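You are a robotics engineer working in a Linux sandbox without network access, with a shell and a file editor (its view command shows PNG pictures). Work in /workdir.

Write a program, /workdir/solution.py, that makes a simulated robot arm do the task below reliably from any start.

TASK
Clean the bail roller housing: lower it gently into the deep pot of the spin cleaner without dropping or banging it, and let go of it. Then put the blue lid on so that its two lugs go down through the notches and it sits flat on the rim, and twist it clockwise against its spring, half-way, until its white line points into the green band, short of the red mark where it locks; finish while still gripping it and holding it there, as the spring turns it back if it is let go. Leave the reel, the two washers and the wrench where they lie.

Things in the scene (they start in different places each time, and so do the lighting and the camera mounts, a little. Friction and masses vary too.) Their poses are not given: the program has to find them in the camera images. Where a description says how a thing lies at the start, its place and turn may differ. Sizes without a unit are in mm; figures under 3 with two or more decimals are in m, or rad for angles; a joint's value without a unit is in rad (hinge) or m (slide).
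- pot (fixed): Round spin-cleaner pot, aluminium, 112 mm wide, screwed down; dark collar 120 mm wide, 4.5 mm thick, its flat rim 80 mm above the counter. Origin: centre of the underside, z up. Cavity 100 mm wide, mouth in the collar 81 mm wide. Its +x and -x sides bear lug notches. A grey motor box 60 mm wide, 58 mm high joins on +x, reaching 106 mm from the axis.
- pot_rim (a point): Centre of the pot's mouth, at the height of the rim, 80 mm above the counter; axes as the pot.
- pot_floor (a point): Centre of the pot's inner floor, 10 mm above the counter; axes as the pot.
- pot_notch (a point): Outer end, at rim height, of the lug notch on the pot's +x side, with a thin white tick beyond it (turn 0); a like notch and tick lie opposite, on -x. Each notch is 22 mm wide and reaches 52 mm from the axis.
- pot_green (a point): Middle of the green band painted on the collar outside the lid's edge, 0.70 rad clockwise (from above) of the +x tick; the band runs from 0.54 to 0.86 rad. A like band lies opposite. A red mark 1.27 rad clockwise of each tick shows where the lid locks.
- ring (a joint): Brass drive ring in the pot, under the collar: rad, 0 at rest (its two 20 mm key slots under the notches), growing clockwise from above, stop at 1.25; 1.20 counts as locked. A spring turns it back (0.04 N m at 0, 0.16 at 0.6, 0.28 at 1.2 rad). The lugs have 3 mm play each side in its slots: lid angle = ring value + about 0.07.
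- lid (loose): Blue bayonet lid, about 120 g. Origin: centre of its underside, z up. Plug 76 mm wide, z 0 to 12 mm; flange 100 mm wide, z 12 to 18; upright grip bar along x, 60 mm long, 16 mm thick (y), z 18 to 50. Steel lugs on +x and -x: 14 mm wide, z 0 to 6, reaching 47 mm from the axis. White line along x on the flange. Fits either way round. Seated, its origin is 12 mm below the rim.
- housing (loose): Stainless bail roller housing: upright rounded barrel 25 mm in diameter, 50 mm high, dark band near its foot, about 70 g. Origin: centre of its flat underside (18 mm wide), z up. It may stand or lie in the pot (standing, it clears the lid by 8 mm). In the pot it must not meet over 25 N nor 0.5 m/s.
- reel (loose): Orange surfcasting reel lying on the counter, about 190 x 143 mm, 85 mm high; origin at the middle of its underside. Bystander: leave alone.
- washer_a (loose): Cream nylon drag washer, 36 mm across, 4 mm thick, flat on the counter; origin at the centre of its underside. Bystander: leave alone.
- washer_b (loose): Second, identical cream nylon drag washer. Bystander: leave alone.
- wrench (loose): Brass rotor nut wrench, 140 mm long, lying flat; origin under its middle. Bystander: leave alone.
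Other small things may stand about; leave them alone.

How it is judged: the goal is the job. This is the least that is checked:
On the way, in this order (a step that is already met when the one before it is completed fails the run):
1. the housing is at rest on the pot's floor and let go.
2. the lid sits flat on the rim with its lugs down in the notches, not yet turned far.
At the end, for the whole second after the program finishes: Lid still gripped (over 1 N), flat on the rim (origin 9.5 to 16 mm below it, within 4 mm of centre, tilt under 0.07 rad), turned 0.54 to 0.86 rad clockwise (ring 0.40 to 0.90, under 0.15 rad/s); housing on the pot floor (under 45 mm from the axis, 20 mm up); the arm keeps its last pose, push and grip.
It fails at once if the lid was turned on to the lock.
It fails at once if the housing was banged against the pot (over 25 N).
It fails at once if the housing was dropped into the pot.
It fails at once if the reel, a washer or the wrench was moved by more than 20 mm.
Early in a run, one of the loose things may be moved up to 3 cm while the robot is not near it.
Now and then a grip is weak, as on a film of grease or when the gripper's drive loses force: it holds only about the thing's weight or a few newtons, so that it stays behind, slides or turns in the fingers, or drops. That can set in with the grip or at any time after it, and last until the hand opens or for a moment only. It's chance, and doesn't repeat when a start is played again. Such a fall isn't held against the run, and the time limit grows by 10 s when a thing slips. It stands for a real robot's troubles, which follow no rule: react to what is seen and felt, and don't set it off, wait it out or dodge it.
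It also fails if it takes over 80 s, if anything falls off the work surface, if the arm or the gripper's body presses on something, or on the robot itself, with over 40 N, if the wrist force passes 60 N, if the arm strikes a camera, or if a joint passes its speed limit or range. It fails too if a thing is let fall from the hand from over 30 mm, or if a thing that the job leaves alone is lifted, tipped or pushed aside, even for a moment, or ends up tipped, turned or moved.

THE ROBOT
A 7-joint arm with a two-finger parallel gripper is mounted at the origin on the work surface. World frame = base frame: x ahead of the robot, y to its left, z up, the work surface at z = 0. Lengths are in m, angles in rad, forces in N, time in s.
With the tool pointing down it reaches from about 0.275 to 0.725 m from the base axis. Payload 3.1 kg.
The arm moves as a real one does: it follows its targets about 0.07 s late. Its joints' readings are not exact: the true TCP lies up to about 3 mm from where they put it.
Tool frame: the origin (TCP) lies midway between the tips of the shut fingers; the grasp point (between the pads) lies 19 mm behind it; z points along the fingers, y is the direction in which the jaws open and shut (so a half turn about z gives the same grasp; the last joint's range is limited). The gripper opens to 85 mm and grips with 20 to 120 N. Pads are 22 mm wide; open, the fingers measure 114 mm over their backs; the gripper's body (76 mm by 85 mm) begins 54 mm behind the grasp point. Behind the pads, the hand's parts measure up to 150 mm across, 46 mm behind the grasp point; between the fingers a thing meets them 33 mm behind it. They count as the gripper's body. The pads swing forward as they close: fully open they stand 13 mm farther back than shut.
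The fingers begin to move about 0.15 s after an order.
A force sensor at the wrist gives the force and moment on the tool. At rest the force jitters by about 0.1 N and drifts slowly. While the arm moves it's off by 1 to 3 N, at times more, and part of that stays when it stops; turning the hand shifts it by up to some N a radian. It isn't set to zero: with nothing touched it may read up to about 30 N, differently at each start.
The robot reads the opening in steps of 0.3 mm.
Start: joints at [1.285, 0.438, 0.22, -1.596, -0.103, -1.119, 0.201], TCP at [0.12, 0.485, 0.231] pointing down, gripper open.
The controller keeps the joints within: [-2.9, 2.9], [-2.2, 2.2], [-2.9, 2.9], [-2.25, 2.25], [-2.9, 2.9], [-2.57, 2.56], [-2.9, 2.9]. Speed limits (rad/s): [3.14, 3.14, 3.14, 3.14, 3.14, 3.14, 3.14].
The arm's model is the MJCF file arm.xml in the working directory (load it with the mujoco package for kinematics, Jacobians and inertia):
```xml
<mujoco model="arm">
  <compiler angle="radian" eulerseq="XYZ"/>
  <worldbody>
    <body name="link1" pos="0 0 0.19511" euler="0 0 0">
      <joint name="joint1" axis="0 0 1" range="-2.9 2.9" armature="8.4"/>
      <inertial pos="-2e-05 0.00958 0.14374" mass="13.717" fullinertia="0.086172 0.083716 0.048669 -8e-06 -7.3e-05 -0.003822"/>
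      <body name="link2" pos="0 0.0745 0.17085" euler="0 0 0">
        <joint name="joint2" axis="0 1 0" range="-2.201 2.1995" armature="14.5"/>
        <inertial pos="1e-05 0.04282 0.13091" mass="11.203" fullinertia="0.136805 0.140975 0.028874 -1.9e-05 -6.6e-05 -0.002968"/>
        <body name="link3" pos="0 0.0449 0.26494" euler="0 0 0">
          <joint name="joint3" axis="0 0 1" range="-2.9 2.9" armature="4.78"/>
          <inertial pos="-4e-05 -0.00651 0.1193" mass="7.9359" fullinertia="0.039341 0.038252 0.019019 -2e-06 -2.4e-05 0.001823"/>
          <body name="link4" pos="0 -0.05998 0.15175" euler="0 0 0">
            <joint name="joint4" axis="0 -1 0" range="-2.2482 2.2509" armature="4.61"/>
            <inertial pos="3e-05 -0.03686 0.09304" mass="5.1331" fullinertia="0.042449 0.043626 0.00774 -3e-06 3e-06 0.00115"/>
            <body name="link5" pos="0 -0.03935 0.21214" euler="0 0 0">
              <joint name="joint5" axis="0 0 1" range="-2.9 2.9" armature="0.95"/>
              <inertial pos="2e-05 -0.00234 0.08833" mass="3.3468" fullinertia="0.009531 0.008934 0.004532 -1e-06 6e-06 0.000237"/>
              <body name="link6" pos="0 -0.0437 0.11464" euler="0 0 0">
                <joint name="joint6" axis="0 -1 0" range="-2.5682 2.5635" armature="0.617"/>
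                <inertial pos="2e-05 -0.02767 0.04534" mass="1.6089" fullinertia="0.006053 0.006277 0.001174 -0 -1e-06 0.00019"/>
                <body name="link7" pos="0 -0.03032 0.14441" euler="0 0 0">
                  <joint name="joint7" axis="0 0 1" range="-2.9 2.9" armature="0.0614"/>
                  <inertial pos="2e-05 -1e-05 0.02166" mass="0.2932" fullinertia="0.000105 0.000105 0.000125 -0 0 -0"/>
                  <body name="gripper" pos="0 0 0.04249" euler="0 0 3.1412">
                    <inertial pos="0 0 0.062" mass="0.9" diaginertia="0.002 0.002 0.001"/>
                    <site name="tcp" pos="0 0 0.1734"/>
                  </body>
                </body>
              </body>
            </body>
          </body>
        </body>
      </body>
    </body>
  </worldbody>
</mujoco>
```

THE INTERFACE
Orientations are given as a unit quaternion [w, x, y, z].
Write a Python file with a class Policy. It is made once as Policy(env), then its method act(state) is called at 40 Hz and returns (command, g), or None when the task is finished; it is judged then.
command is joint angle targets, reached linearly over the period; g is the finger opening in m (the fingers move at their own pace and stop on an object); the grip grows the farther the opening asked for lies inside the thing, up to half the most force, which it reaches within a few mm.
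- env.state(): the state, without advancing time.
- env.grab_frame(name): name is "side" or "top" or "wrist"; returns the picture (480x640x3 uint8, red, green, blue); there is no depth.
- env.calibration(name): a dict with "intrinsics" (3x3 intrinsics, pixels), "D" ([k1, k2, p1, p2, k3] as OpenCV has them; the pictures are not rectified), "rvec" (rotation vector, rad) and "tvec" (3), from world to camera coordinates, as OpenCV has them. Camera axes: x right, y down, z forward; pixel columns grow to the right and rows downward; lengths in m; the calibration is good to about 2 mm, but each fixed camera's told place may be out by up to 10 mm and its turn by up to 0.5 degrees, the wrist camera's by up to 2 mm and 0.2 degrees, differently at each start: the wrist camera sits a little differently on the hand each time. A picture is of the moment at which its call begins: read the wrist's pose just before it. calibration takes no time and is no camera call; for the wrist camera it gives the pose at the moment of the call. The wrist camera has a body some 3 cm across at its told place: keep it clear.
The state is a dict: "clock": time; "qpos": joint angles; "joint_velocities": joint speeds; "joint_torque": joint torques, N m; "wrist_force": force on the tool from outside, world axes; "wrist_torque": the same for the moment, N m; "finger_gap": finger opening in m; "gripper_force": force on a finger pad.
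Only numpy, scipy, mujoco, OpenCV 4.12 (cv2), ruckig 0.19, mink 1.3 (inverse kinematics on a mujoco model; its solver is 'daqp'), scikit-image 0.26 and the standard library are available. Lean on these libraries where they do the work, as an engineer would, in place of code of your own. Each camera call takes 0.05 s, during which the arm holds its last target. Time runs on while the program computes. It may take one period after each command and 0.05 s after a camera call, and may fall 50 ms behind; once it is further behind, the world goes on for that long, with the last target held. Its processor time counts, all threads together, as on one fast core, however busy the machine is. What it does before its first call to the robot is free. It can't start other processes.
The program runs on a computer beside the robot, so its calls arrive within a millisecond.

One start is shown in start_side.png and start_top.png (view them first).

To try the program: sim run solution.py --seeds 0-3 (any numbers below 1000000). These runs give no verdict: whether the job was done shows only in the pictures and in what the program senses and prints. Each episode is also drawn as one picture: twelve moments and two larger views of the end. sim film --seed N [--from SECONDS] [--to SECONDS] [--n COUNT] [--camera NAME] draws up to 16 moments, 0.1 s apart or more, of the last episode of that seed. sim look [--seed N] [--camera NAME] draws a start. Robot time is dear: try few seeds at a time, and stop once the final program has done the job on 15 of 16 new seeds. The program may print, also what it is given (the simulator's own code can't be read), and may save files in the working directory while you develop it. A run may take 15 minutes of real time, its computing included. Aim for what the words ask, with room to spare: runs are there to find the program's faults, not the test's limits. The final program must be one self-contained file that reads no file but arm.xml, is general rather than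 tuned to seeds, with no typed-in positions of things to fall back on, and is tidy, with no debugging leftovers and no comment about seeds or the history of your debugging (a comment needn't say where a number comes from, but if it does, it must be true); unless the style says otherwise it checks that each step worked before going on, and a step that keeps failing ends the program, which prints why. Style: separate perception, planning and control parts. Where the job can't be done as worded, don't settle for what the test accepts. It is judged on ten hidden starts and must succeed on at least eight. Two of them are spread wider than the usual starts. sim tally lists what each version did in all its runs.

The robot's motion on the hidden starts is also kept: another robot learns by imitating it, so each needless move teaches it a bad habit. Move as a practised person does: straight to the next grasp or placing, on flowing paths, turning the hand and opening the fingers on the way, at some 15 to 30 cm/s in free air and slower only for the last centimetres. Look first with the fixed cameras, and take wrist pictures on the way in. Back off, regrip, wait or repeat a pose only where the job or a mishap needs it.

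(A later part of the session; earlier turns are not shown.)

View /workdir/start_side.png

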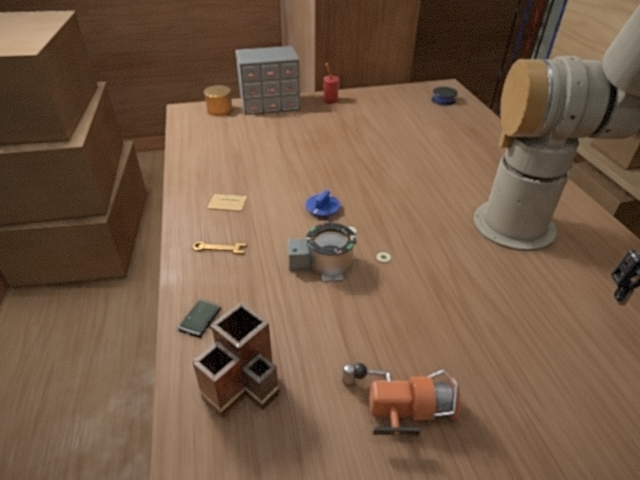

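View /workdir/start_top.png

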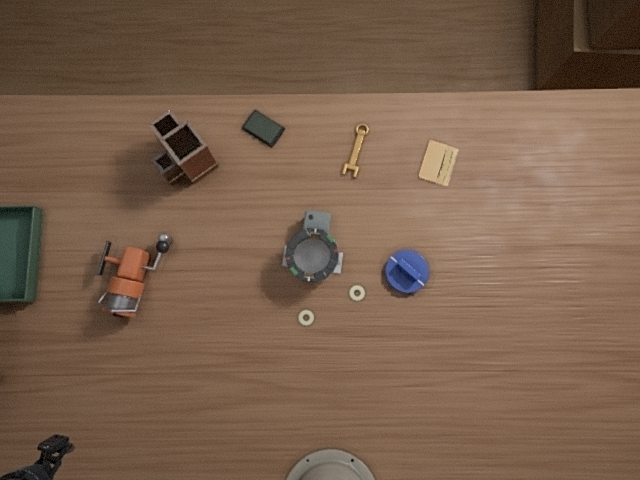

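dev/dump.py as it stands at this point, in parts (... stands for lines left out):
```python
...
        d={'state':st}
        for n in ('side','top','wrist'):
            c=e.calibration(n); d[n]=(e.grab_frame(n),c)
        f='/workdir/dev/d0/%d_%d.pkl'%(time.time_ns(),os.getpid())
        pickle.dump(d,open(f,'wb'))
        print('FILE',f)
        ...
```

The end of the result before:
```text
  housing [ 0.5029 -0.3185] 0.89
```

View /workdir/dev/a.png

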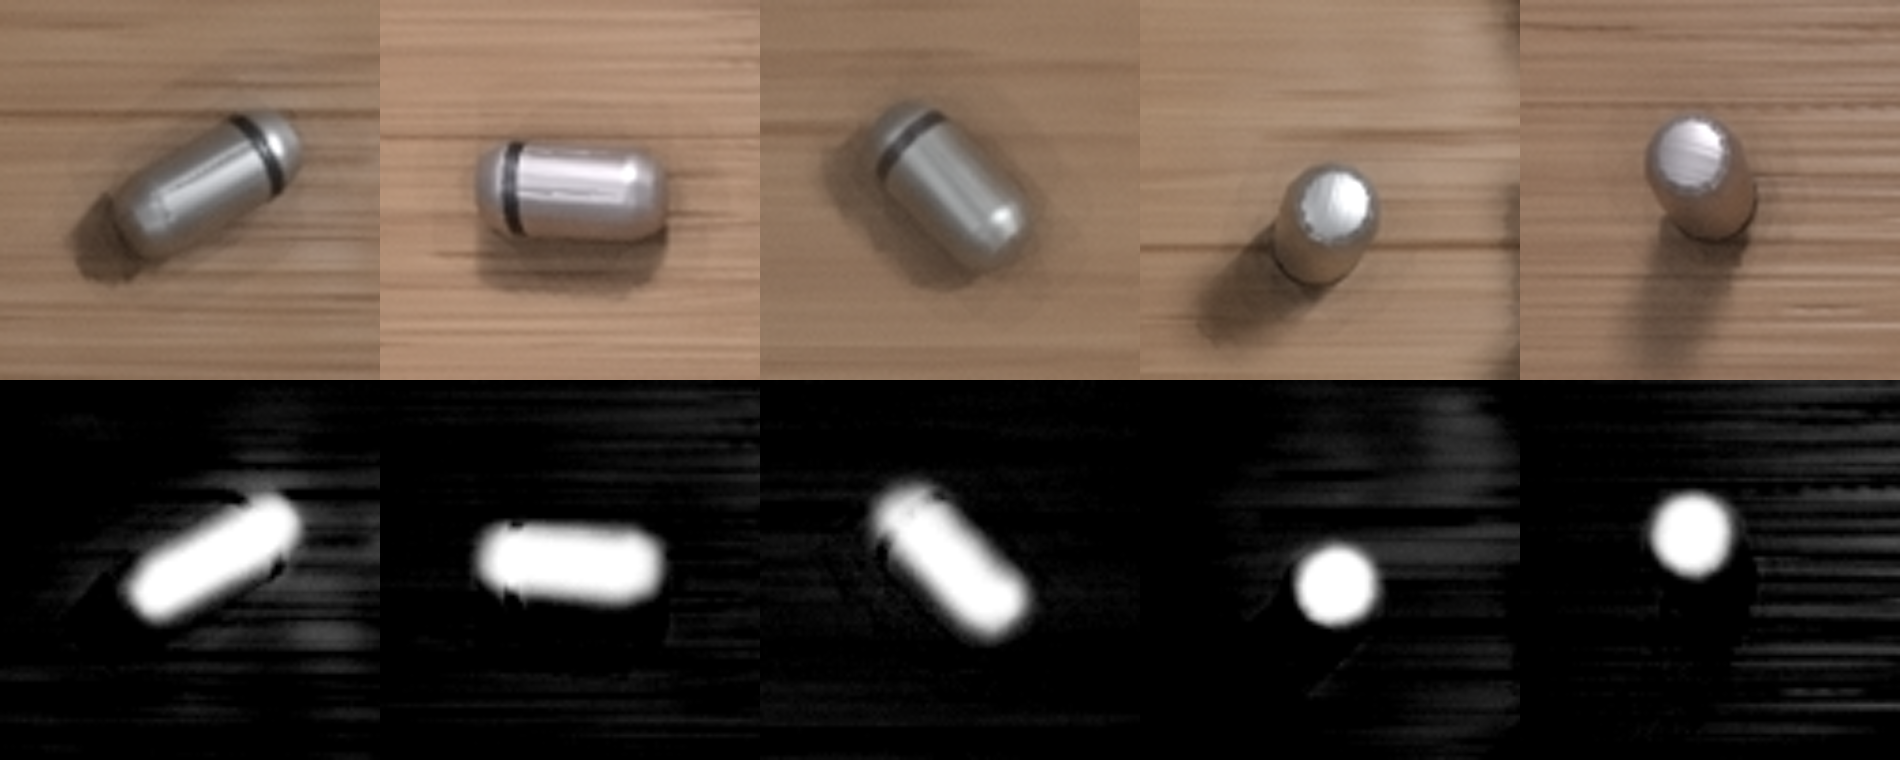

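```bash
cd /workdir; cp solution.py dev/v1.py; cat > solution.py <<'E'
"""Stand the bail roller housing in the spin cleaner, fit the lid and hold it half turned.

Parts: perception (pictures -> poses), planning (poses -> hand poses), control (hand poses ->
joint targets) and the task, which strings them together, checks each step and mends mishaps.
Units are m, rad, N and s.
"""
from collections import deque, namedtuple
from itertools import combinations

import cv2
import mink
import mujoco
import numpy as np
import ruckig
from scipy import ndimage
from scipy.optimize import least_squares

cv2.setNumThreads(1)

RIM_Z = 0.080
FLOOR_Z = 0.010
POT_RADIUS = 0.060
MOUTH_RADIUS = 0.0405
MARK_RADIUS = 0.0558
MARK_TURNS = {"white": 0.0, "green": 0.70, "red": 1.27}     # clockwise from a notch
HOUSING_HEIGHT = 0.050
HOUSING_WIDTH = 0.025
BAND_OFFSET = 0.0155                                        # from the housing's middle to its dark band
FLANGE_RADIUS = 0.050
FLANGE_BOTTOM, FLANGE_TOP = 0.012, 0.018
BAR_WIDTH = 0.016


class Pose(namedtuple("Pose", "xy z yaw tilt", defaults=[0.0])):
    """A place, an anticlockwise turn about the vertical, and a lean towards the direction of that turn."""

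    def transform(self):
        rotation = mink.SO3.from_rpy_radians(0.0, self.tilt, self.yaw)
        return mink.SE3.from_rotation_and_translation(rotation, np.r_[self.xy, self.z])

    @classmethod
    def from_transform(cls, transform, near_yaw):
        place, angles = transform.translation(), transform.rotation().as_rpy_radians()
        return cls(place[:2].copy(), place[2], nearest_turn(angles.yaw, near_yaw, 2 * np.pi), angles.pitch)


def heading(angle):
    return np.stack([np.cos(angle), np.sin(angle)], axis=-1)


def bearing(vector):
    return float(np.arctan2(vector[1], vector[0]))


def distance(a, b):
    return float(np.linalg.norm(a - b))


def rotate(xy, angle):
    c, s = np.cos(angle), np.sin(angle)
    return xy @ np.array([[c, s], [-s, c]])


def nearest_turn(angle, near, period=np.pi):
    """The angle, give or take whole periods, that lies closest to `near`."""
    return near + (angle - near + period / 2) % period - period / 2


def at_height(xy, z):
    return np.concatenate([xy, np.full(xy.shape[:-1] + (1,), z)], axis=-1)


# ======================================================================================
# Perception
# ======================================================================================

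KNUCKLE_ROW = 355       # in wrist pictures the hand's linkages begin below this row
LYING_Z = 0.018         # height of the bright upper part of a lying housing


class View:
    """A picture, the pose of its camera, and the hand's transform when it was taken."""

    def __init__(self, image, calibration, hand=None):
        self.image, self.hand = image, hand
        self.intrinsics, self.distortion, self.rvec, self.tvec = (
            np.asarray(calibration[key], float) for key in ("intrinsics", "D", "rvec", "tvec"))
        self.rotation = cv2.Rodrigues(self.rvec)[0]
        self.origin = -self.rotation.T @ self.tvec

    def project(self, points):
        return cv2.projectPoints(points, self.rvec, self.tvec, self.intrinsics, self.distortion)[0][:, 0]

    def seen_at(self, points, z):
        """Where the lines of sight through some points cross a level plane."""
        rays = points - self.origin
        return self.origin[:2] + rays[..., :2] * (z - self.origin[2]) / rays[..., 2:]


class Plan:
    """A picture redrawn on a level plane, to scale: rows run along x and columns along y."""

    def __init__(self, view, centre, z, half_size, step):
        self.view, self.z, self.step = view, z, step
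        self.corner = np.asarray(centre) - half_size
        rows, cols = np.round(2 * np.broadcast_to(half_size, 2) / step).astype(int) + 1
        to_world = np.array([[0, step, self.corner[0]], [step, 0, self.corner[1]], [0, 0, z]])
        to_camera = view.rotation @ to_world + np.outer(view.tvec, [0, 0, 1])
        u, v = cv2.initUndistortRectifyMap(view.intrinsics, view.distortion, np.linalg.inv(to_camera),
                                           np.eye(3), (int(cols), int(rows)), cv2.CV_32FC1)
        height, width = view.image.shape[:2]
        self.seen = (u >= 0) & (u <= width - 1) & (v >= 0) & (v <= height - 1)
        self.picture_row = v
        colours = cv2.remap(view.image, u, v, cv2.INTER_LINEAR, borderMode=cv2.BORDER_REPLICATE)
        self.red, self.green, self.blue = cv2.split(colours.astype(np.float32))

    def xy(self, cells):
        return self.corner + np.asarray(cells) * self.step

    def sample(self, layer, xy):
        cells = np.moveaxis((xy - self.corner) / self.step, -1, 0)
        return ndimage.map_coordinates(layer, cells, order=1, mode="nearest")

    def distance(self, xy):
        rows, cols = np.ogrid[:self.seen.shape[0], :self.seen.shape[1]]
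        offset = self.corner - xy
        return np.hypot(offset[0] + rows * self.step, offset[1] + cols * self.step)

    def in_reach(self):
        radius = self.distance(np.zeros(2))
        return self.seen & (radius > 0.22) & (radius < 0.78)

    def blur(self, layer, sigma):
        return cv2.GaussianBlur(layer, (0, 0), sigma / self.step)

    def ring_mean(self, layer, inner, outer, half_length=0.0, yaw=0.0):
        """Mean over the cells at a range of distances from each cell, or from a short line through it."""
        n = int((outer + half_length) / self.step) + 1
        offsets = np.abs(rotate(np.moveaxis(np.mgrid[-n:n + 1, -n:n + 1], 0, -1) * self.step, -yaw))
        radius = np.hypot(np.maximum(offsets[..., 0] - half_length, 0), offsets[..., 1])
        kernel = ((radius >= inner) & (radius <= outer)).astype(np.float32)
        return cv2.filter2D(layer, -1, kernel / kernel.sum(), borderType=cv2.BORDER_REPLICATE)

    def peak(self, score, allowed=True):
        score = np.where(allowed & self.seen, score, 0)
        cell = np.unravel_index(np.argmax(score), score.shape)
        return self.xy(cell), float(score[cell])

    def blobs(self, mask, least_area, most_area):
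        """Centres of the patches whose area lies in the given range."""
        _, _, stats, centres = cv2.connectedComponentsWithStats((mask & self.seen).astype(np.uint8))
        area = stats[1:, cv2.CC_STAT_AREA] * self.step ** 2
        return self.xy(centres[1:, ::-1][(area >= least_area) & (area <= most_area)])

    def lightness(self):
        """1 on the wood."""
        total = self.red + self.green + self.blue
        return total / np.median(total[::4, ::4])

    def warmth(self):
        """About 0 on grey things and 0.5 on the wood, in light and in shadow."""
        return np.log((self.red + 6) / (self.blue + 6))

    def blueness(self):
        return (self.blue - self.red) / (self.blue + self.red + 30)

    def greenness(self):
        return self.green - np.maximum(self.red, self.blue)

    def redness(self):
        return self.red - self.green - 2 * np.abs(self.green - self.blue)

    def steeliness(self):
        """1 on grey that is not dark, 0 on the wood."""
        warmth = self.warmth()
        grey = np.clip(1 - warmth / max(float(np.median(warmth[::4, ::4])), 0.3), 0, 1)
        return (grey * (self.blueness() < 0.12) * np.clip(self.lightness() / 0.35 - 1, 0, 1)).astype(np.float32)


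def counter_plan(view, z):
    return Plan(view, (0.46, 0.0), z, np.array([0.34, 0.62]), 0.002)


def spot_pot(view):
    """Rough pose of the pot's rim from overhead: two green bands opposite each other on a grey ring."""
    plan = counter_plan(view, RIM_Z)
    green = plan.blur(plan.greenness(), 0.002) * plan.in_reach()
    peaks = np.argwhere((green == cv2.dilate(green, np.ones((11, 11), np.uint8))) & (green > 5))
    strength, points = green[tuple(peaks.T)], plan.xy(peaks)
    warmth = plan.warmth()
    collar = 0.050 * heading(np.linspace(0, 2 * np.pi, 24, endpoint=False))
    best, best_score = None, 0.0
    for i, j in combinations(range(len(points)), 2):
        centre, across = (points[i] + points[j]) / 2, points[i] - points[j]
        if abs(np.linalg.norm(across) - 2 * MARK_RADIUS) < 0.010:
            grey_share = np.mean(np.abs(plan.sample(warmth, centre + collar)) < 0.3)
            score = min(strength[i], strength[j]) * (grey_share - 0.5)
            if score > best_score:
                best, best_score = Pose(centre, RIM_Z, bearing(across) + MARK_TURNS["green"]), score
    return best


def measure_pot(view, guess):
    """Pose of the pot's rim, from its painted marks, in a wrist picture."""
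    plan = Plan(view, guess.xy, RIM_Z, 0.095, 0.0006)
    pale = np.minimum(np.minimum(plan.red, plan.green), plan.blue)
    thin = cv2.morphologyEx(pale, cv2.MORPH_TOPHAT, np.ones((11, 11), np.uint8))
    thin = cv2.morphologyEx(thin, cv2.MORPH_OPEN, np.ones((3, 3), np.uint8))
    patches = {"green": plan.blobs(plan.blur(plan.greenness(), 0.0006) > 17, 125e-6, 215e-6),
               "red": plan.blobs(plan.blur(plan.redness(), 0.0006) > 25, 14e-6, 60e-6),
               "white": plan.blobs(thin > 35, 16e-6, 40e-6)}
    pairings = [(side * MARK_RADIUS * np.exp(-1j * MARK_TURNS[colour]), complex(*xy))
                for colour in patches for side in (1, -1) for xy in patches[colour]]
    if not pairings:
        return None
    model, seen = np.array(pairings).T

    # Any two pairings of a mark with a patch propose a pose; the one that explains most wins.
    best = np.zeros(len(model), bool)
    for i, j in combinations(range(len(model)), 2):
        turn = (seen[j] - seen[i]) / (model[j] - model[i]) if model[i] != model[j] else 0
        if abs(abs(turn) - 1) < 0.07 and abs(np.angle(turn * np.exp(-1j * guess.yaw))) < 0.25:
            agree = np.abs(seen - seen[i] - turn * (model - model[i])) < 0.002
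            if agree.sum() > best.sum():
                best = agree
    if best.sum() < 3:
        return None
    terms = np.column_stack([np.ones(best.sum()), model[best]])
    centre, turn = np.linalg.lstsq(terms, seen[best], rcond=None)[0]
    z = view.origin[2] - (view.origin[2] - RIM_Z) / abs(turn)
    xy = view.seen_at(np.array([centre.real, centre.imag, RIM_Z]), z)
    return Pose(xy, z, nearest_turn(np.angle(turn), guess.yaw))


def white_line(plan, centre, slope):
    """Yaw of the white line on a flange with this centre and slope, and how well it stands out."""
    yaws = np.arange(0, 2 * np.pi, np.pi / 360)
    offsets = np.linspace(0.035, 0.046, 8)[:, None, None] * heading(yaws)
    points = centre + np.dstack([offsets, offsets @ slope])
    pale = plan.sample(np.minimum(plan.red, plan.blue), plan.view.seen_at(points, plan.z))
    beside = np.maximum(np.roll(pale, 14, axis=1), np.roll(pale, -14, axis=1))
    ridge = np.maximum(np.median(pale - beside, axis=0), 0)
    ridge = ndimage.gaussian_filter1d(ridge[:360] + ridge[360:], 3, mode="wrap")
    return yaws[np.argmax(ridge)], ridge.max()


def spot_lid(plan, allowed=True):
    """Rough pose of the lid: a blue disc in a plan drawn at the height of its flange."""
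    blue = ((plan.blueness() > 0.10) & plan.seen).astype(np.float32)
    xy, share = plan.peak(plan.ring_mean(blue, 0.0, FLANGE_RADIUS), allowed)
    if share < 0.4:
        return None
    return Pose(xy, plan.z - FLANGE_TOP, white_line(plan, np.r_[xy, plan.z], np.zeros(2))[0])


def flange_outline(plan, centre):
    """Points where the blue ends on rays from a centre, and the rays' directions."""
    outward = heading(np.linspace(0, 2 * np.pi, 120, endpoint=False))
    rays = centre + np.arange(0.030, 0.072, 0.0002)[:, None, None] * outward
    blue = plan.sample(plan.blur(plan.blue - (plan.red + plan.green) / 2, 0.0006), rays)
    fall = -ndimage.gaussian_filter1d(blue, 2, axis=0, order=1)
    edge = rays[np.argmax(fall, axis=0), np.arange(len(outward))]
    clear = (plan.seen & (plan.picture_row < KNUCKLE_ROW)).astype(np.float32)
    usable = (fall.max(axis=0) > 1) & (plan.sample(clear, edge + 0.002 * outward) > 0.9)
    return at_height(edge[usable], plan.z), outward[usable]


def measure_lid(view, guess, reach=0.06):
    """Pose of the lid, from the edge of its flange and its white line, in a wrist picture."""
    z = guess.z + FLANGE_TOP
    rough = spot_lid(Plan(view, guess.xy, z, reach + FLANGE_RADIUS, 0.002))
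    if rough is None:
        return None
    plan = Plan(view, rough.xy, z, 0.075, 0.0006)
    edge, outward = flange_outline(plan, rough.xy)
    if len(edge) < 36:
        return None
    rays = edge - view.origin
    # Where the camera sees the flange's side, the outline is its lower edge.
    depth = np.where(np.sum(outward * rays[:, :2], axis=1) < 0, FLANGE_TOP - FLANGE_BOTTOM, 0.0)

    def normal_of(slope):
        return np.r_[-slope, 1.0] / np.sqrt(1 + slope @ slope)

    def misfit(centre, slope):
        normal = normal_of(slope)
        centres = centre - view.origin - np.outer(depth, normal)
        hits = rays * (centres @ normal / (rays @ normal))[:, None]
        return np.linalg.norm(hits - centres, axis=1) - FLANGE_RADIUS

    def robust_fit(residuals, start):
        for scale in (0.002, 0.0004):
            start = least_squares(residuals, start, loss="cauchy", f_scale=scale, x_scale="jac",
                                  ftol=1e-3, max_nfev=12).x
        return start

    centre, slope = robust_fit(lambda p: misfit(p, np.zeros(2)), np.r_[rough.xy, z]), np.zeros(2)
    leaning = robust_fit(lambda p: misfit(p[:3], p[3:]), np.r_[centre, slope])
    print('  lidfit', (centre * 1e3).round(1), (leaning[:3] * 1e3).round(1), leaning[3:].round(3), np.median(np.abs(misfit(centre, slope))).round(5), np.median(np.abs(misfit(leaning[:3], leaning[3:]))).round(5))  # DBG
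    if np.linalg.norm(leaning[3:]) > 0.07:
        centre, slope = leaning[:3], leaning[3:]
    yaw, contrast = white_line(plan, centre, slope)
    if np.sum(np.abs(misfit(centre, slope)) < 0.001) < 36 or contrast < 15:
        return None
    origin, yaw = centre - FLANGE_TOP * normal_of(slope), nearest_turn(yaw, guess.yaw)
    return Pose(origin[:2], origin[2], yaw, -np.arctan(slope @ heading(yaw)))


def standing_housing(plan, allowed):
    """Centre of the housing's top, in a plan at that height: a small steel spot with wood round it."""
    steel = plan.steeliness()
    score = plan.ring_mean(steel, 0.0, 0.009) - 1.5 * plan.ring_mean(steel, 0.015, 0.026)
    centre, strength = plan.peak(score, allowed)
    print('  housing', centre.round(4), round(strength, 2))  # DBG
    if strength < 0.3:
        return None
    for _ in range(3):
        weight = np.maximum(steel - 0.55, 0) * (plan.distance(centre) < 0.013)
        if weight.any():
            centre = plan.xy(ndimage.center_of_mass(weight))
    return centre


def measure_standing_housing(view, guess, reach):
    plan = Plan(view, guess, HOUSING_HEIGHT, reach + 0.03, 0.001)
    return standing_housing(plan, (plan.distance(guess) < reach) & (plan.picture_row < KNUCKLE_ROW))


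def steel_bar(plan, allowed):
    """Centre and yaw of the best steel patch with the outline of a lying housing."""
    steel = plan.steeliness()

    def match(yaw):
        score = plan.ring_mean(steel, 0.0, 0.007, 0.016, yaw) - plan.ring_mean(steel, 0.015, 0.022, 0.016, yaw)
        return *plan.peak(score, allowed), yaw

    centre, strength, yaw = max(map(match, np.arange(0, np.pi, np.pi / 10)), key=lambda m: m[1])
    print('  bar', centre.round(4), round(strength, 2))  # DBG
    return Pose(centre, HOUSING_WIDTH / 2, yaw) if strength > 0.5 else None


def measure_lying_housing(view, guess, reach):
    """Pose of the middle of a lying housing, with the yaw pointing to its foot."""
    plan = Plan(view, guess, LYING_Z, reach + 0.04, 0.002)
    rough = steel_bar(plan, (plan.distance(guess) < reach) & (plan.picture_row < KNUCKLE_ROW))
    if rough is None:
        return None
    plan = Plan(view, rough.xy, LYING_Z, 0.05, 0.001)
    points = plan.xy(np.argwhere(ndimage.binary_closing(plan.steeliness() > 0.5, iterations=3)))
    points = points[np.all(np.abs(rotate(points - rough.xy, -rough.yaw)) < [0.031, 0.015], axis=1)]
    if len(points) < 300:
        return None
    spread, axes = np.linalg.eigh(np.cov(points.T))
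    centre, yaw = points.mean(axis=0), bearing(axes[:, 1])
    along = np.arange(-0.025, 0.0255, 0.001)
    strip = np.stack(np.meshgrid(along, np.linspace(-0.005, 0.005, 5)), axis=-1)
    profile = plan.sample(plan.lightness(), centre + rotate(strip, yaw)).mean(axis=0)
    dip = (1 - profile / ndimage.grey_closing(profile, 9)) * (np.abs(np.abs(along) - BAND_OFFSET) < 0.006)
    print('  lying', centre.round(4), np.sqrt(spread).round(4), dip.max().round(2), along[np.argmax(dip)])  # DBG
    if spread[1] < 2.5 * spread[0] or dip.max() < 0.2:
        return None
    return Pose(centre, HOUSING_WIDTH / 2, yaw if along[np.argmax(dip)] > 0 else yaw + np.pi)


def spot_housing(view, pot, lying=False):
    """Rough place of the housing on the counter, from overhead."""
    plan = counter_plan(view, LYING_Z if lying else HOUSING_HEIGHT)
    allowed = plan.in_reach() & (plan.distance(pot.xy) > POT_RADIUS + 0.01)
    if not lying:
        return standing_housing(plan, allowed)
    bar = steel_bar(plan, allowed)
    return None if bar is None else bar.xy


def clutter(view, ignore):
    """Points of the overhead outline of everything on the counter, but for the thing at `ignore`."""
    plan = counter_plan(view, HOUSING_HEIGHT)
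    warmth = plan.blur(plan.warmth(), 0.002)
    ratio = warmth / np.median(warmth[::4, ::4])
    taken = ((ratio < 0.45) | (ratio > 1.6) | (plan.lightness() < 0.35)) & (plan.distance(ignore) > 0.017)
    taken = cv2.morphologyEx((taken & plan.seen).astype(np.uint8), cv2.MORPH_OPEN, np.ones((3, 3), np.uint8))
    return plan.xy(2 * np.argwhere(taken[::2, ::2]))


# ======================================================================================
# Planning
# ======================================================================================

HOUSING_GRIP_Z = 0.033      # fingertips above its foot; in the pot the knuckles then clear the rim
LYING_GRIP_Z = 0.006        # fingertips above the counter, for a lying housing
LID_GRIP_Z = 0.027          # fingertips above the lid's underside
CLEAR_Z = 0.105             # above the reel and the pot
ARCH = 0.030                # extra height that rounds off the corners of a transfer
LOOK_Z = 0.095              # fingertip height from which the wrist camera sees what lies under them
WRIST_RANGE = 2.4           # largest yaw of the hand from pointing away from the base
SWING = np.pi / 4           # the hand leans this far each way to stand the housing up


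def wrist_can_turn(yaw, xy):
    return abs(yaw - bearing(xy)) < WRIST_RANGE


def yaw_along(pose, preferred):
    """The hand's yaw along a thing's axis, either way round."""
    yaw = nearest_turn(pose.yaw, preferred)
    return yaw if wrist_can_turn(yaw, pose.xy) else nearest_turn(pose.yaw, bearing(pose.xy))


def pot_hand_yaw(pot):
    """The yaw along the notches that leaves the wrist most room for the twist."""
    return nearest_turn(pot.yaw, bearing(pot.xy) + MARK_TURNS["green"] / 2)


def crowding(xy, yaw, obstacles):
    """How much clutter there is where the fingers and knuckles go."""
    local = np.abs(rotate(obstacles - xy, -yaw))
    room = np.hypot(local[:, 0], np.maximum(local[:, 1] - 0.045, 0))
    return np.sum(np.maximum(1 - room / 0.04, 0) ** 2)


def housing_hand_yaw(xy, obstacles, preferred):
    """The yaw that keeps the fingers clear of the neighbours, as near the preferred one as may be."""
    near = obstacles[np.linalg.norm(obstacles - xy, axis=1) < 0.09]
    yaws = [yaw for yaw in preferred + np.linspace(-1.6, 1.6, 41) if wrist_can_turn(yaw, xy)]
    return min(yaws, key=lambda yaw: crowding(xy, yaw, near) + 0.15 * abs(yaw - preferred))


def blocks_swing(xy, yaw, obstacles):
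    """What stands against leaning the hand both ways along a line: clutter, and the arm's reach."""
    local = np.abs(rotate(obstacles - xy, -yaw))
    wrist_radii = np.linalg.norm(xy + np.outer([-0.255, 0.255], heading(yaw)), axis=1)
    out_of_reach = np.any((wrist_radii < 0.38) | (wrist_radii > 0.68)) or np.linalg.norm(xy) < 0.31
    return np.sum(np.all(local < [0.19, 0.07], axis=1)) + 1000 * out_of_reach


def swing_place(lying, hand_yaw, obstacles):
    """The nearest place and yaw at which there is room to stand the housing up."""
    places = [(radius * heading(angle), nearest_turn(angle + np.pi / 2, hand_yaw))
              for radius in (0.34, 0.40, 0.46, 0.52) for angle in np.arange(-0.9, 0.91, 0.15)]
    places = [(xy, yaw) for xy, yaw in places if wrist_can_turn(yaw, xy)]
    return min(places, key=lambda p: blocks_swing(*p, obstacles) + 20 * distance(p[0], lying.xy))


def in_hand(pose, hand):
    """A pose relative to the hand's transform."""
    return Pose.from_transform(hand.inverse() @ pose.transform(), 0.0)


def hand_for(pose, held):
    """The hand's pose that puts a held thing at the given pose."""
    return Pose.from_transform(pose.transform() @ held.transform().inverse(), pose.yaw)


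def lid_on(pot, turn=0.0):
    """The lid's pose when it is seated and turned clockwise."""
    return Pose(pot.xy, pot.z - FLANGE_BOTTOM, pot.yaw - turn)


def is_seated(lid, pot):
    return distance(lid.xy, pot.xy) < 0.0045 and abs(lid.z - lid_on(pot).z) < 0.004 and abs(lid.tilt) < 0.07


def detour(start, goal):
    """A point to pass if the straight way runs too near the base, else None."""
    way = goal - start
    share = -start @ way / max(way @ way, 1e-9)
    nearest = start + share * way
    if 0.1 < share < 0.9 and np.linalg.norm(nearest) < 0.30:
        return 0.35 * heading(bearing(nearest))
    return None


# ======================================================================================
# Control
# ======================================================================================

DT = 0.025


class Axes:
    """Jerk-limited motion of some coordinates towards a goal that may change at any time."""

    def __init__(self, position, acceleration, jerk):
        self.size = len(position)
        self.generator = ruckig.Ruckig(self.size, DT)
        self.input = ruckig.InputParameter(self.size)
        self.input.synchronization = ruckig.Synchronization.Phase
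        self.input.max_acceleration, self.input.max_jerk = acceleration, jerk
        self.input.max_velocity = [1.0] * self.size
        self.trajectory = ruckig.Trajectory(self.size)
        self.halt_at(position)

    @property
    def position(self):
        return np.array(self.input.current_position)

    def halt_at(self, position):
        self.input.current_position = list(position)
        self.input.current_velocity = self.input.current_acceleration = [0.0] * self.size
        self.time_left = 0.0

    def go(self, goal, speeds, end_velocity=0.0):
        self.input.target_position, self.input.max_velocity = list(goal), list(speeds)
        self.replan(ruckig.ControlInterface.Position, end_velocity)

    def brake(self):
        self.replan(ruckig.ControlInterface.Velocity, 0.0)

    def replan(self, interface, end_velocity):
        self.input.control_interface = interface
        self.input.target_velocity = [end_velocity] * self.size
        self.generator.calculate(self.input, self.trajectory)
        self.time_left = self.trajectory.duration

    def step(self):
        if self.time_left > 0:
            self.time_left -= DT
            state = self.trajectory.at_time(self.trajectory.duration - self.time_left)
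            self.input.current_position, self.input.current_velocity, self.input.current_acceleration = state


class Arm:
    """Moves the hand. Level and upright motions run apart, so that they can overlap."""

    FLIP = mink.SE3.from_rotation(mink.SO3.from_x_radians(np.pi))   # upright hand frame <-> tool frame

    def __init__(self):
        model = mujoco.MjModel.from_xml_path("arm.xml")
        self.commanded, self.measured = mink.Configuration(model), mink.Configuration(model)
        self.tool_task = mink.FrameTask("tcp", "site", position_cost=1.0, orientation_cost=1.0)
        self.elbow_task = mink.PostureTask(model, cost=np.array([0, 0, 0.01, 0, 0, 0, 0]))
        self.limits = [mink.ConfigurationLimit(model, min_distance_from_limits=0.02),
                       mink.VelocityLimit(model, {f"joint{i}": 2.4 for i in range(1, 8)})]
        self.forces = deque(maxlen=8)
        self.give = np.zeros(3)
        self.state = self.level = self.height = self.opening = None

    def sense(self, state):
        self.state = state
        self.forces.append(np.asarray(state["wrist_force"]))
        if self.level is None:
            self.commanded.update(state["qpos"])
            self.elbow_task.set_target(state["qpos"])
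            hand = Pose.from_transform(self.hand_transform(state), state["qpos"][0])
            self.level = Axes([*hand.xy, hand.yaw, hand.tilt], [0.7, 0.7, 4.0, 1.8], [4.0, 4.0, 25.0, 10.0])
            self.height = Axes([hand.z], [0.8], [6.0])
            self.opening = min(state["finger_gap"], 0.085)

    def hand_transform(self, state):
        """Where the joints' readings put the hand."""
        self.measured.update(state["qpos"])
        return self.measured.get_transform_frame_to_world("tcp", "site") @ self.FLIP

    @property
    def hand(self):
        return Pose.from_transform(self.hand_transform(self.state), self.setpoint.yaw)

    @property
    def setpoint(self):
        x, y, yaw, tilt = self.level.position
        return Pose(np.array([x, y]), self.height.position[0], yaw, tilt)

    @property
    def clock(self):
        return self.state["clock"]

    @property
    def gap(self):
        return self.state["finger_gap"]

    @property
    def grip(self):
        return self.state["gripper_force"]

    @property
    def force(self):
        return self.forces[-1]

    @property
    def steady_force(self):
        return np.median(self.forces, axis=0)

    @property
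    def twist_moment(self):
        return self.state["wrist_torque"][2]

    @property
    def time_left(self):
        return max(self.level.time_left, self.height.time_left)

    def travel(self, xy, yaw, tilt=0.0, speed=0.29, turn_speed=1.5):
        way = np.abs(xy - self.setpoint.xy) + 1e-6
        axis_speed = speed * way.max() / np.linalg.norm(way)
        self.level.go([*xy, yaw, tilt], [axis_speed, axis_speed, turn_speed, 0.7])

    def go_to_height(self, z, speed=0.22, end_velocity=0.0):
        self.height.go([z], [speed], end_velocity)

    def brake(self):
        self.level.brake()
        self.height.brake()

    def comply(self, unloaded):
        """Give way slowly to hard pushes, and keep up a light one downwards."""
        load = self.force - unloaded
        excess = load - np.clip(load, [-10, -10, 3], [10, 10, 10])
        self.give = np.clip(self.give + 0.0002 * DT * excess, -0.003, 0.003)

    def relax(self):
        """Take what was given way into the set point."""
        self.level.halt_at(self.level.position + np.r_[self.give[:2], 0, 0])
        self.height.halt_at(self.height.position + self.give[2])
        self.give = np.zeros(3)

    def command(self):
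        self.level.step()
        self.height.step()
        self.tool_task.set_target(mink.SE3.from_translation(self.give) @ self.setpoint.transform() @ self.FLIP)
        for _ in range(2):
            velocity = mink.solve_ik(self.commanded, [self.tool_task, self.elbow_task], DT / 2, "daqp",
                                     damping=1e-5, limits=self.limits)
            self.commanded.integrate_inplace(velocity, DT / 2)
        return self.commanded.q.copy(), self.opening


# ======================================================================================
# Task
# ======================================================================================

ATTEMPTS = 4
FIRM_GRIP = 25.0
TOUCH_FORCE = 2.5
JAM_MOMENT = 1.2
HOUSING_OPENING = 0.046
POT_OPENING = 0.035         # frees the housing and still fits in the pot's mouth
LID_OPENING = 0.042


class Mishap(Exception):
    """A step went wrong in a way that letting go and starting it afresh may mend."""


class Stuck(Exception):
    """The job cannot go on."""


def required(result, complaint):
    if result is None:
        raise Stuck(complaint)
    return result


class Policy:
    """The steps are generators that yield once for every control period."""

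    def __init__(self, env):
        self.env = env
        self.arm = Arm()
        self.overhead_pot = self.pot = self.obstacles = None
        self.top_error = np.zeros(2)    # what the wrist camera adds to a place seen from overhead
        self.held_gap = None            # finger gap on the thing in the hand, if there is one
        self.held_lid = None            # the lid's pose in the hand
        self.unloaded = None            # force reading just before the last touch
        self.steps = self.job()

    def act(self, state):
        self.arm.sense(state)
        try:
            next(self.steps)
        except StopIteration:
            return None
        except Stuck as reason:
            print(f"Giving up: {reason}.")
            return None
        return self.arm.command()

    def job(self):
        housing, lid = self.survey()
        yield from self.persist("put the housing in the pot", self.load_housing(housing), self.recover_housing)
        lid = lid._replace(xy=lid.xy + self.top_error)
        yield from self.persist("fit and turn the lid", self.fit_lid(lid), self.recover_lid)
        print("Done: the housing is in the pot and the lid is held in the green band.")

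    def survey(self):
        top = self.look("top")
        pot = required(spot_pot(top), "the overhead camera does not see the pot")
        self.pot = self.overhead_pot = pot._replace(yaw=pot_hand_yaw(pot))
        plan = counter_plan(top, FLANGE_TOP)
        lid = required(spot_lid(plan, plan.in_reach()), "the overhead camera does not see the lid")
        housing = required(spot_housing(top, pot), "the overhead camera does not see the housing")
        self.obstacles = clutter(top, housing)
        return housing, lid

    def persist(self, aim, attempt, recovery):
        for _ in range(ATTEMPTS):
            try:
                yield from attempt
                return
            except Mishap as mishap:
                print(f"Mishap at {self.arm.clock:.1f} s: {mishap}.")
                attempt = recovery()
        raise Stuck(f"could not {aim} in {ATTEMPTS} attempts")

    # ---- looking ----

    def look(self, camera="wrist"):
        hand, calibration = self.arm.hand_transform(self.env.state()), self.env.calibration(camera)
        print('look', camera, round(self.env.state()['clock'], 2), hand.translation().round(4))  # DBG
        return View(self.env.grab_frame(camera), calibration, hand)

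    def see(self, measure, pictures=3):
        """Measure something with the wrist camera, with further pictures if need be; None if in vain."""
        result = measure(self.look())
        while result is None and pictures > 1:
            yield from self.pause(0.2)
            result, pictures = measure(self.look()), pictures - 1
        return result

    def look_from_overhead(self):
        """Swing the arm out of the overhead camera's way and take a picture."""
        angle = 1.1 if self.arm.setpoint.xy[1] > 0 else -1.1
        yield from self.transfer(0.45 * heading(angle), angle, hang=0.08)
        yield from self.finish_move()
        return self.look("top")

    # ---- moving ----

    def until(self, done):
        while not done():
            if self.held_gap and self.arm.gap < self.held_gap - 0.004:
                raise Mishap("the load slipped out of the fingers")
            yield

    def pause(self, seconds):
        end = self.arm.clock + seconds - 1e-6
        yield from self.until(lambda: self.arm.clock >= end)

    def finish_move(self):
        yield from self.until(lambda: self.arm.time_left <= 0)

    def transfer(self, xy, yaw, hang=0.01, opening=None):
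        """Up, across and on the way down again, with a load that reaches `hang` below the fingertips."""
        arm = self.arm
        clear = CLEAR_Z + hang
        top = clear + ARCH
        if arm.setpoint.z < top:
            arm.go_to_height(top)
            yield from self.until(lambda: arm.setpoint.z > clear - 0.03)
        arm.opening = opening or arm.opening
        via = detour(arm.setpoint.xy, xy)
        if via is not None:
            arm.travel(via, (arm.setpoint.yaw + yaw) / 2)
            yield from self.until(lambda: distance(arm.setpoint.xy, via) < 0.12)
        arm.travel(xy, yaw)
        if arm.setpoint.z > top + 0.005:
            arm.go_to_height(top, min((arm.setpoint.z - top) / max(arm.level.time_left - 0.4, 0.1), 0.2))
        yield from self.until(lambda: arm.level.time_left < 0.5)
        arm.go_to_height(clear - 0.01, 0.08)
        yield from self.until(lambda: arm.level.time_left < 0.25)

    def approach(self, xy, yaw, opening):
        """Bring the empty hand over a thing, unless it is there already."""
        arm = self.arm
        if distance(arm.setpoint.xy, xy) > 0.02 or abs(arm.setpoint.yaw - yaw) > 0.3:
            yield from self.transfer(xy, yaw, opening=opening)
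        arm.opening = opening

    def line_up(self, hand, free_z):
        """Correct the hand's place while it sinks, no lower than `free_z` until that is done."""
        arm = self.arm
        arm.travel(hand.xy, hand.yaw, hand.tilt)
        if arm.setpoint.z > free_z:
            speed = np.clip((arm.setpoint.z - free_z) / (arm.level.time_left + 0.1), 0.02, 0.15)
            arm.go_to_height(free_z - 0.005, speed)
        yield from self.until(lambda: arm.level.time_left < 0.15)

    def sink(self, *stages):
        """Go down through (height, speed) stages until something pushes back; whether anything did."""
        arm = self.arm
        self.unloaded = arm.steady_force
        next_speeds = [speed for _, speed in stages[1:]] + [0.0]
        for (z, speed), next_speed in zip(stages, next_speeds):
            if z > arm.setpoint.z - 0.001:
                continue
            arm.go_to_height(z, speed, -next_speed)
            while arm.height.time_left > 0:
                yield from self.pause(DT)
                if arm.force[2] - self.unloaded[2] > TOUCH_FORCE * (1 if speed < 0.05 else 3):
                    arm.height.halt_at([arm.hand.z])
                    print('touch', arm.clock, round(arm.hand.z, 4), (arm.force - self.unloaded).round(1))  # DBG
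                    return True
                self.unloaded = 0.9 * self.unloaded + 0.1 * arm.steady_force
        return False

    def grasp(self, name, width):
        arm = self.arm
        arm.opening = width - 0.012
        end = arm.clock + 0.8
        yield from self.until(lambda: arm.grip > FIRM_GRIP or arm.clock > end)
        yield
        if not width - 0.007 < arm.gap < width + 0.003:
            raise Mishap(f"the fingers did not close on the {name}")
        if arm.grip < FIRM_GRIP:
            raise Mishap(f"the grip on the {name} is weak")
        self.held_gap = arm.gap

    def pick(self, name, width, hand, speed=0.13):
        """From just above a thing: line up, go down round it and grip it."""
        yield from self.line_up(hand, hand.z + 0.06)
        if (yield from self.sink((hand.z, speed))):
            raise Mishap(f"the hand met something on the way to the {name}")
        yield from self.grasp(name, width)

    def release(self, opening):
        arm = self.arm
        self.held_gap = None
        arm.opening = opening
        end = arm.clock + 0.7
        yield from self.until(lambda: abs(arm.gap - opening) < 0.004 or arm.clock > end)

    def rise_to(self, z):
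        """Go straight up, and bring the hand upright once it is clear."""
        arm = self.arm
        arm.go_to_height(max(z, arm.setpoint.z))
        yield from self.until(lambda: arm.setpoint.z > z - 0.02)
        arm.travel(arm.setpoint.xy, arm.setpoint.yaw)
        yield from self.finish_move()

    # ---- the housing ----

    def load_housing(self, rough, from_overhead=True):
        arm = self.arm
        yaw = housing_hand_yaw(rough, self.obstacles, self.pot.yaw)
        yield from self.approach(rough, yaw, HOUSING_OPENING)
        xy = yield from self.see(lambda view: measure_standing_housing(view, rough, 0.06))
        if xy is None:
            raise Mishap("the housing is not standing where it was seen")
        if distance(xy, rough) > 0.02:
            yaw = housing_hand_yaw(xy, self.obstacles, self.pot.yaw)
        elif from_overhead:
            self.top_error = xy - rough
        yield from self.pick("housing", HOUSING_WIDTH, Pose(xy, HOUSING_GRIP_Z, yaw))
        yield from self.lower_into_pot(arm.hand.z + FLOOR_Z)

    def lower_into_pot(self, landing_z):
        arm = self.arm
        yield from self.transfer(self.overhead_pot.xy + self.top_error, self.pot.yaw, HOUSING_GRIP_Z)
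        for _ in range(ATTEMPTS):
            pot = yield from self.see(lambda view: measure_pot(view, self.overhead_pot), pictures=2)
            if pot is not None:
                print('  pot', pot)  # DBG
                self.pot, self.top_error = pot, pot.xy - self.overhead_pot.xy
                yield from self.line_up(pot, RIM_Z + HOUSING_GRIP_Z)
                # The slow stretch is long enough for a housing that has slid down between the pads.
                yield from self.sink((landing_z + 0.014, 0.13), (landing_z + 0.002, 0.014), (landing_z - 0.004, 0.007))
                print('housing down', round(arm.setpoint.z - landing_z, 4))  # DBG
                if arm.setpoint.z < landing_z + 0.016:
                    break
            yield from self.rise_to(max(arm.setpoint.z + 0.035, 0.16))
        else:
            raise Stuck("the housing cannot be brought down on to the pot's floor")
        yield from self.release(POT_OPENING)
        if arm.gap < HOUSING_WIDTH + 0.002:
            raise Stuck("the fingers do not let go of the housing")
        arm.go_to_height(arm.setpoint.z + 0.018, 0.07, 0.07)
        yield from self.finish_move()

    def recover_housing(self):
        """Let go, find out where and how the housing has come to rest, and go on from there."""
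        arm = self.arm
        lost = arm.hand
        arm.brake()
        over_mouth = distance(lost.xy, self.pot.xy) < MOUTH_RADIUS - HOUSING_WIDTH
        yield from self.release(POT_OPENING if over_mouth else HOUSING_OPENING)
        if over_mouth and lost.z < RIM_Z + HOUSING_GRIP_Z:
            return

        def sight(view):
            lying = measure_lying_housing(view, place, 0.12)
            return lying or measure_standing_housing(view, place, 0.10)

        place = lost.xy
        yield from self.rise_to(LOOK_Z if lost.z < LOOK_Z else 0.20)
        housing = yield from self.see(sight, pictures=2)
        if housing is None:
            top = yield from self.look_from_overhead()
            places = [spot_housing(top, self.overhead_pot, lying) for lying in (True, False)]
            for place in (xy + self.top_error for xy in places if xy is not None):
                yield from self.transfer(place, bearing(place), hang=0.04)
                housing = yield from self.see(sight, pictures=2)
                if housing is not None:
                    break
        if housing is None:
            if distance(lost.xy, self.pot.xy) > 0.12:
                raise Stuck("the housing is nowhere to be seen")
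            print("The housing fell over the pot and is not on the counter, so it is in the pot.")
            if self.pot is self.overhead_pot:
                yield from self.transfer(self.pot.xy + self.top_error, self.pot.yaw, hang=0.05)
                pot = yield from self.see(lambda view: measure_pot(view, self.overhead_pot))
                self.pot = required(pot, "the wrist camera does not see the pot's marks")
            return
        if isinstance(housing, Pose):
            housing = yield from self.stand_up(housing)
        yield from self.load_housing(housing, from_overhead=False)

    def see_lying_housing(self, rough):
        lying = yield from self.see(lambda view: measure_lying_housing(view, rough, 0.05))
        if lying is None:
            raise Mishap("the housing is not lying where it was seen")
        return lying

    def stand_up(self, lying):
        """The fingers cannot reach the pot's floor with a lying housing, so set it on its foot first."""
        arm = self.arm
        yaw = yaw_along(lying, arm.setpoint.yaw)
        yield from self.approach(lying.xy, yaw, LID_OPENING)
        lying = yield from self.see_lying_housing(lying.xy)
        yaw = nearest_turn(lying.yaw, yaw)
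        if blocks_swing(lying.xy, yaw, self.obstacles):
            speed = 0.02 if crowding(lying.xy, yaw, self.obstacles) > 3 else 0.10
            yield from self.pick("housing", HOUSING_WIDTH, Pose(lying.xy, LYING_GRIP_Z, yaw), speed)
            xy, yaw = swing_place(lying, yaw, self.obstacles)
            yield from self.transfer(xy, yaw)
            yield from self.sink((LYING_GRIP_Z + 0.006, 0.13), (LYING_GRIP_Z - 0.004, 0.012))
            yield from self.release(HOUSING_OPENING)
            yield from self.rise_to(0.07)
            lying = yield from self.see_lying_housing(xy)
            yaw = nearest_turn(lying.yaw, yaw)

        tilt = -SWING * np.sign(np.cos(yaw - lying.yaw))
        yield from self.pick("housing", HOUSING_WIDTH, Pose(lying.xy, lying.z, yaw, tilt), 0.08)
        foot_z = HOUSING_HEIGHT / 2
        arm.go_to_height(foot_z + 0.02)
        yield from self.until(lambda: arm.setpoint.z > foot_z)
        arm.travel(lying.xy, yaw, -tilt)
        yield from self.finish_move()
        yield from self.sink((foot_z + 0.008, 0.06), (foot_z - 0.008, 0.010))
        yield from self.release(HOUSING_OPENING)
        yield from self.rise_to(LOOK_Z)
        return lying.xy

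    # ---- the lid ----

    def fit_lid(self, rough):
        rough = rough._replace(yaw=yaw_along(rough, self.pot.yaw))
        yield from self.approach(rough.xy, rough.yaw, LID_OPENING)
        lid = yield from self.see(lambda view: measure_lid(view, rough))
        if lid is None:
            raise Mishap("the lid is not where it was seen, or not the right way up")
        yield from self.take_lid(lid)

    def take_lid(self, lid):
        """With the open hand over the lid: grip it, seat it unless it is seated, and twist it."""
        self.held_lid = Pose(np.zeros(2), -LID_GRIP_Z, 0.0)
        yield from self.pick("lid", BAR_WIDTH, hand_for(lid, self.held_lid))
        if not is_seated(lid, self.pot):
            yield from self.seat_lid()
        yield from self.twist_lid()

    def check_held_lid(self, view):
        """Measure the lid afresh, as it may have shifted in the fingers; its pose in the world."""
        lid = measure_lid(view, Pose.from_transform(view.hand @ self.held_lid.transform(), self.arm.setpoint.yaw))
        print('  held', lid and in_hand(lid, view.hand))  # DBG
        if lid is not None:
            held = in_hand(lid, view.hand)
            if np.linalg.norm(held.xy) > 0.04 or held.z < -0.06:
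                return None
            self.held_lid = held if lid.tilt else held._replace(tilt=0.0)
        return lid

    def seat_lid(self):
        arm = self.arm
        yield from self.transfer(self.pot.xy, self.pot.yaw, LID_GRIP_Z)
        for _ in range(2):
            yield from self.see(self.check_held_lid)
            hand = hand_for(lid_on(self.pot), self.held_lid)
            yield from self.line_up(hand, hand.z + 0.035)
            yield from self.sink((hand.z + 0.019, 0.10), (hand.z + 0.004, 0.018), (hand.z - 0.005, 0.009))
            print('lid down', round(arm.setpoint.z - hand.z, 4))  # DBG
            view = self.look()
            lid = self.check_held_lid(view)
            if is_seated(lid, self.pot) if lid else abs(arm.setpoint.z - hand.z) < 0.003:
                return
            print("The lid is not down on the rim; lifting it a little to line it up again.")
            self.pot = measure_pot(view, self.pot) or self.pot
            arm.go_to_height(hand.z + 0.030, 0.1)
            yield from self.finish_move()
        yield from self.sink((hand.z - 0.005, 0.018))
        raise Mishap("the lid does not go down on to the rim")

    def twist_lid(self):
        arm = self.arm
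        hand = hand_for(lid_on(self.pot, MARK_TURNS["green"]), self.held_lid)
        arm.travel(hand.xy, hand.yaw, hand.tilt, turn_speed=0.8)
        free_moment = arm.twist_moment
        for _ in self.pause(arm.level.time_left + 0.2):
            arm.comply(self.unloaded)
            self.check_twist(free_moment)
            yield
        view = self.look()
        lid, pot = self.check_held_lid(view), measure_pot(view, self.pot) or self.pot
        turn = pot.yaw - (lid.yaw if lid else arm.hand.yaw + self.held_lid.yaw)
        print('end', round(turn, 3), lid and (lid.xy - pot.xy, lid.z - pot.z), (arm.force - self.unloaded).round(1), round(arm.twist_moment - free_moment, 2))  # DBG
        if abs(turn - MARK_TURNS["green"]) > 0.1 or (lid and not is_seated(lid, self.pot)):
            raise Mishap("the lid is not flat on the rim with its line in the green band")
        yield
        self.check_twist(free_moment)

    def check_twist(self, free_moment):
        arm = self.arm
        if arm.grip < FIRM_GRIP / 2 or abs(arm.gap - self.held_gap) > 0.003:
            raise Mishap("the grip on the lid gave way")
        if abs(arm.twist_moment - free_moment) > JAM_MOMENT:
            raise Mishap("the lid jams")

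    def recover_lid(self):
        """Let go, find out where the lid has come to rest, and go on from there."""
        arm = self.arm
        lost = arm.hand
        arm.brake()
        on_pot = distance(lost.xy, self.pot.xy) < 0.02 and lost.z < RIM_Z + 0.05
        if on_pot:
            yield from self.untwist()
        yield from self.release(LID_OPENING)
        yield from self.finish_move()
        guess = lid_on(self.pot) if on_pot else Pose(lost.xy, 0.0, lost.yaw)

        def sight(view):
            return measure_lid(view, guess, reach=0.14)

        lid = yield from self.see(sight, pictures=1)
        if lid is None:
            yield from self.rise_to(0.20)
            lid = yield from self.see(sight, pictures=1)
        if lid is None:
            plan = counter_plan((yield from self.look_from_overhead()), FLANGE_TOP)
            lid = required(spot_lid(plan, plan.in_reach()), "the lid is nowhere to be seen lying flat")
            yield from self.fit_lid(lid._replace(xy=lid.xy + self.top_error))
        elif distance(lid.xy, arm.setpoint.xy) < 0.012 and abs(lid.yaw - arm.setpoint.yaw) < 0.4:
            yield from self.take_lid(lid)
        else:
            yield from self.fit_lid(lid)

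    def untwist(self):
        """Turn back with the spring, so that it does not snap the lid round when the fingers open."""
        arm = self.arm
        self.held_gap = None
        yield from self.finish_move()
        arm.relax()
        hand = hand_for(lid_on(self.pot), self.held_lid)
        arm.travel(hand.xy, hand.yaw, hand.tilt, turn_speed=1.0)
        yield from self.until(lambda: arm.level.time_left < 0.3)
E
cat > dev/t1.py <<'E'
import sys,time;sys.path.insert(0,'/workdir');sys.path.insert(0,'/workdir/dev')
from lg import *
import solution as S
for s,dr in ((0,'drop'),(6,'drop'),(9,'drop'),(5,'log'),(13,'log'),(1,'log')):
  I,_=load(s,dr);print('SEED',s)
  for k,i in enumerate(I):
    v=S.View(i[1],i[2]);p,R=fk(i[3]['qpos']);t=time.process_time()
    if i[0]=='top':
        pot=S.spot_pot(v);print(k,'top',S.spot_housing(v,pot),S.spot_housing(v,pot,True))
    elif dr=='drop' and k in(1,5):
        print(k,S.measure_lying_housing(v,p[:2],.12),S.measure_standing_housing(v,p[:2],.1),round(time.process_time()-t,3))
    elif dr=='log' and k>3:
        z=0 if i[3]['finger_gap']>.03 else p[2]-.027
        print(k,S.measure_lid(v,S.Pose(p[:2],z,0.)) is not None,round(time.process_time()-t,3))
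E
python dev/t1.py | sed 's/np.float64//g'
```

```text
SEED 0
  housing [0.56  0.368] 0.7
  bar [0.438 0.488] 0.78
0 top [0.5594 0.3689] [0.438 0.488]
  bar [0.5565 0.4597] 0.54
  lying [0.5604 0.4598] [0.0049 0.0153] 0.02 0.019000000000000038
  housing [0.5525 0.3667] 0.78
1 None [0.5524 0.3666] 0.098
  bar [0.5713 0.2236] 0.79
  lying [0.5713 0.2249] [0.0048 0.0132] 0.49 0.014000000000000033
  housing [0.5813 0.2076] 0.61
5 Pose(xy=array([0.5713, 0.2249]), z=0.0125, yaw=2.075204910201267, tilt=0.0) [0.5805 0.21  ] 0.094
  housing [0.58  0.212] 0.55
  bar [0.582 0.226] 0.79
6 top [0.5785 0.2143] [0.582 0.226]
  housing [0.58  0.212] 0.56
  bar [0.582 0.226] 0.79
11 top [0.5788 0.2144] [0.582 0.226]
SEED 6
  housing [ 0.504 -0.32 ] 0.7
  bar [0.548 0.526] 0.7
0 top [ 0.5032 -0.3198] [0.548 0.526]
  bar [ 0.5009 -0.3285] 0.44
  housing [ 0.5029 -0.3185] 0.88
1 None [ 0.5029 -0.3187] 0.066
  bar [ 0.4902 -0.1786] 0.92
  lying [ 0.4912 -0.1779] [0.005  0.0128] 0.39 -0.016999999999999994
  housing [ 0.4992 -0.1636] 0.73
5 Pose(xy=array([ 0.4912, -0.1779]), z=0.0125, yaw=4.654291275498968, tilt=0.0) [ 0.4985 -0.1652] 0.07
  housing [ 0.49  -0.168] 0.59
  bar [ 0.492 -0.18 ] 0.81
6 top [ 0.4896 -0.1697] [ 0.492 -0.18 ]
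  housing [ 0.49  -0.168] 0.59
  bar [ 0.492 -0.18 ] 0.82
11 top [ 0.4892 -0.1697] [ 0.492 -0.18 ]
SEED 9
  housing [ 0.358 -0.334] 0.72
  bar [0.542 0.486] 0.83
0 top [ 0.3574 -0.3346] [0.542 0.486]
  bar [ 0.3253 -0.3282] 0.49
  housing [ 0.3343 -0.3222] 0.87
1 None [ 0.3349 -0.3224] 0.064
  bar [ 0.4485 -0.1881] 0.88
  lying [ 0.4482 -0.1881] [0.005  0.0127] 0.4 -0.015999999999999993
  housing [ 0.4605 -0.1781] 0.71
5 Pose(xy=array([ 0.4482, -0.1881]), z=0.0125, yaw=3.9343083606610647, tilt=0.0) [ 0.4594 -0.1792] 0.07
  housing [ 0.462 -0.172] 0.65
  bar [ 0.46  -0.182] 0.83
6 top [ 0.4602 -0.1729] [ 0.46  -0.182]
  housing [ 0.462 -0.172] 0.68
  bar [0.542 0.486] 0.83
11 top [ 0.4599 -0.173 ] [0.542 0.486]
SEED 5
  housing [ 0.412 -0.138] 0.75
  bar [0.532 0.446] 0.81
0 top [ 0.4114 -0.1389] [0.532 0.446]
  lidfit [372.9 285.1  15.9] [373.1 285.   17.4] [ 0.029 -0.011] 0.00021 0.0001
4 True 0.028
  lidfit [645.   -6.9 151.9] [645.1  -6.9 152.2] [ 0.051 -0.003] 0.00021 0.00011
5 True 0.023
  lidfit [666.  -30.3  85.3] [666.  -30.5  85.7] [ 0.043 -0.022] 0.00023 0.00011
6 True 0.024
SEED 13
  housing [0.526 0.24 ] 0.75
  bar [0.51  0.472] 0.65
0 top [0.5263 0.2408] [0.51  0.472]
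  lidfit [ 690.7 -201.    19.1] [ 690.7 -201.    19.2] [ 0.001 -0.002] 4e-05 5e-05
4 True 0.023
  lidfit [657.3  12.3 157.8] [657.3  12.2 158.2] [0.04  0.003] 0.00017 0.00013
5 True 0.025
  lidfit [653.2  34.3  86.6] [653.9  33.9  91.9] [0.073 0.06 ] 0.00024 8e-05
6 True 0.031
SEED 1
  housing [0.58  0.146] 0.75
  bar [0.504 0.52 ] 0.73
0 top [0.5804 0.1458] [0.504 0.52 ]
4 False 0.003
5 False 0.003
  lidfit [ 603.4 -259.8   17.5] [ 603.4 -259.7   18.4] [-0.006  0.017] 0.00012 7e-05
6 True 0.028
  lidfit [ 603.4 -259.7   17.8] [ 603.5 -259.7   18.4] [-0.006  0.017] 0.00012 0.0001
7 True 0.026
  lidfit [ 602.4 -260.    18.4] [ 602.5 -259.9   18.5] [-0.007  0.023] 0.00012 8e-05
8 True 0.021
  lidfit [566.  -69.7 156.9] [566.  -69.7 157.1] [0.035 0.028] 0.00016 0.00011
9 True 0.023
  lidfit [557.8 -53.8  86.2] [557.9 -53.8  86.5] [0.028 0.031] 0.00017 8e-05
10 True 0.024
  lidfit [559.3 -52.8  86.4] [559.3 -52.9  86.8] [0.041 0.009] 0.00018 0.0001
11 True 0.025
```

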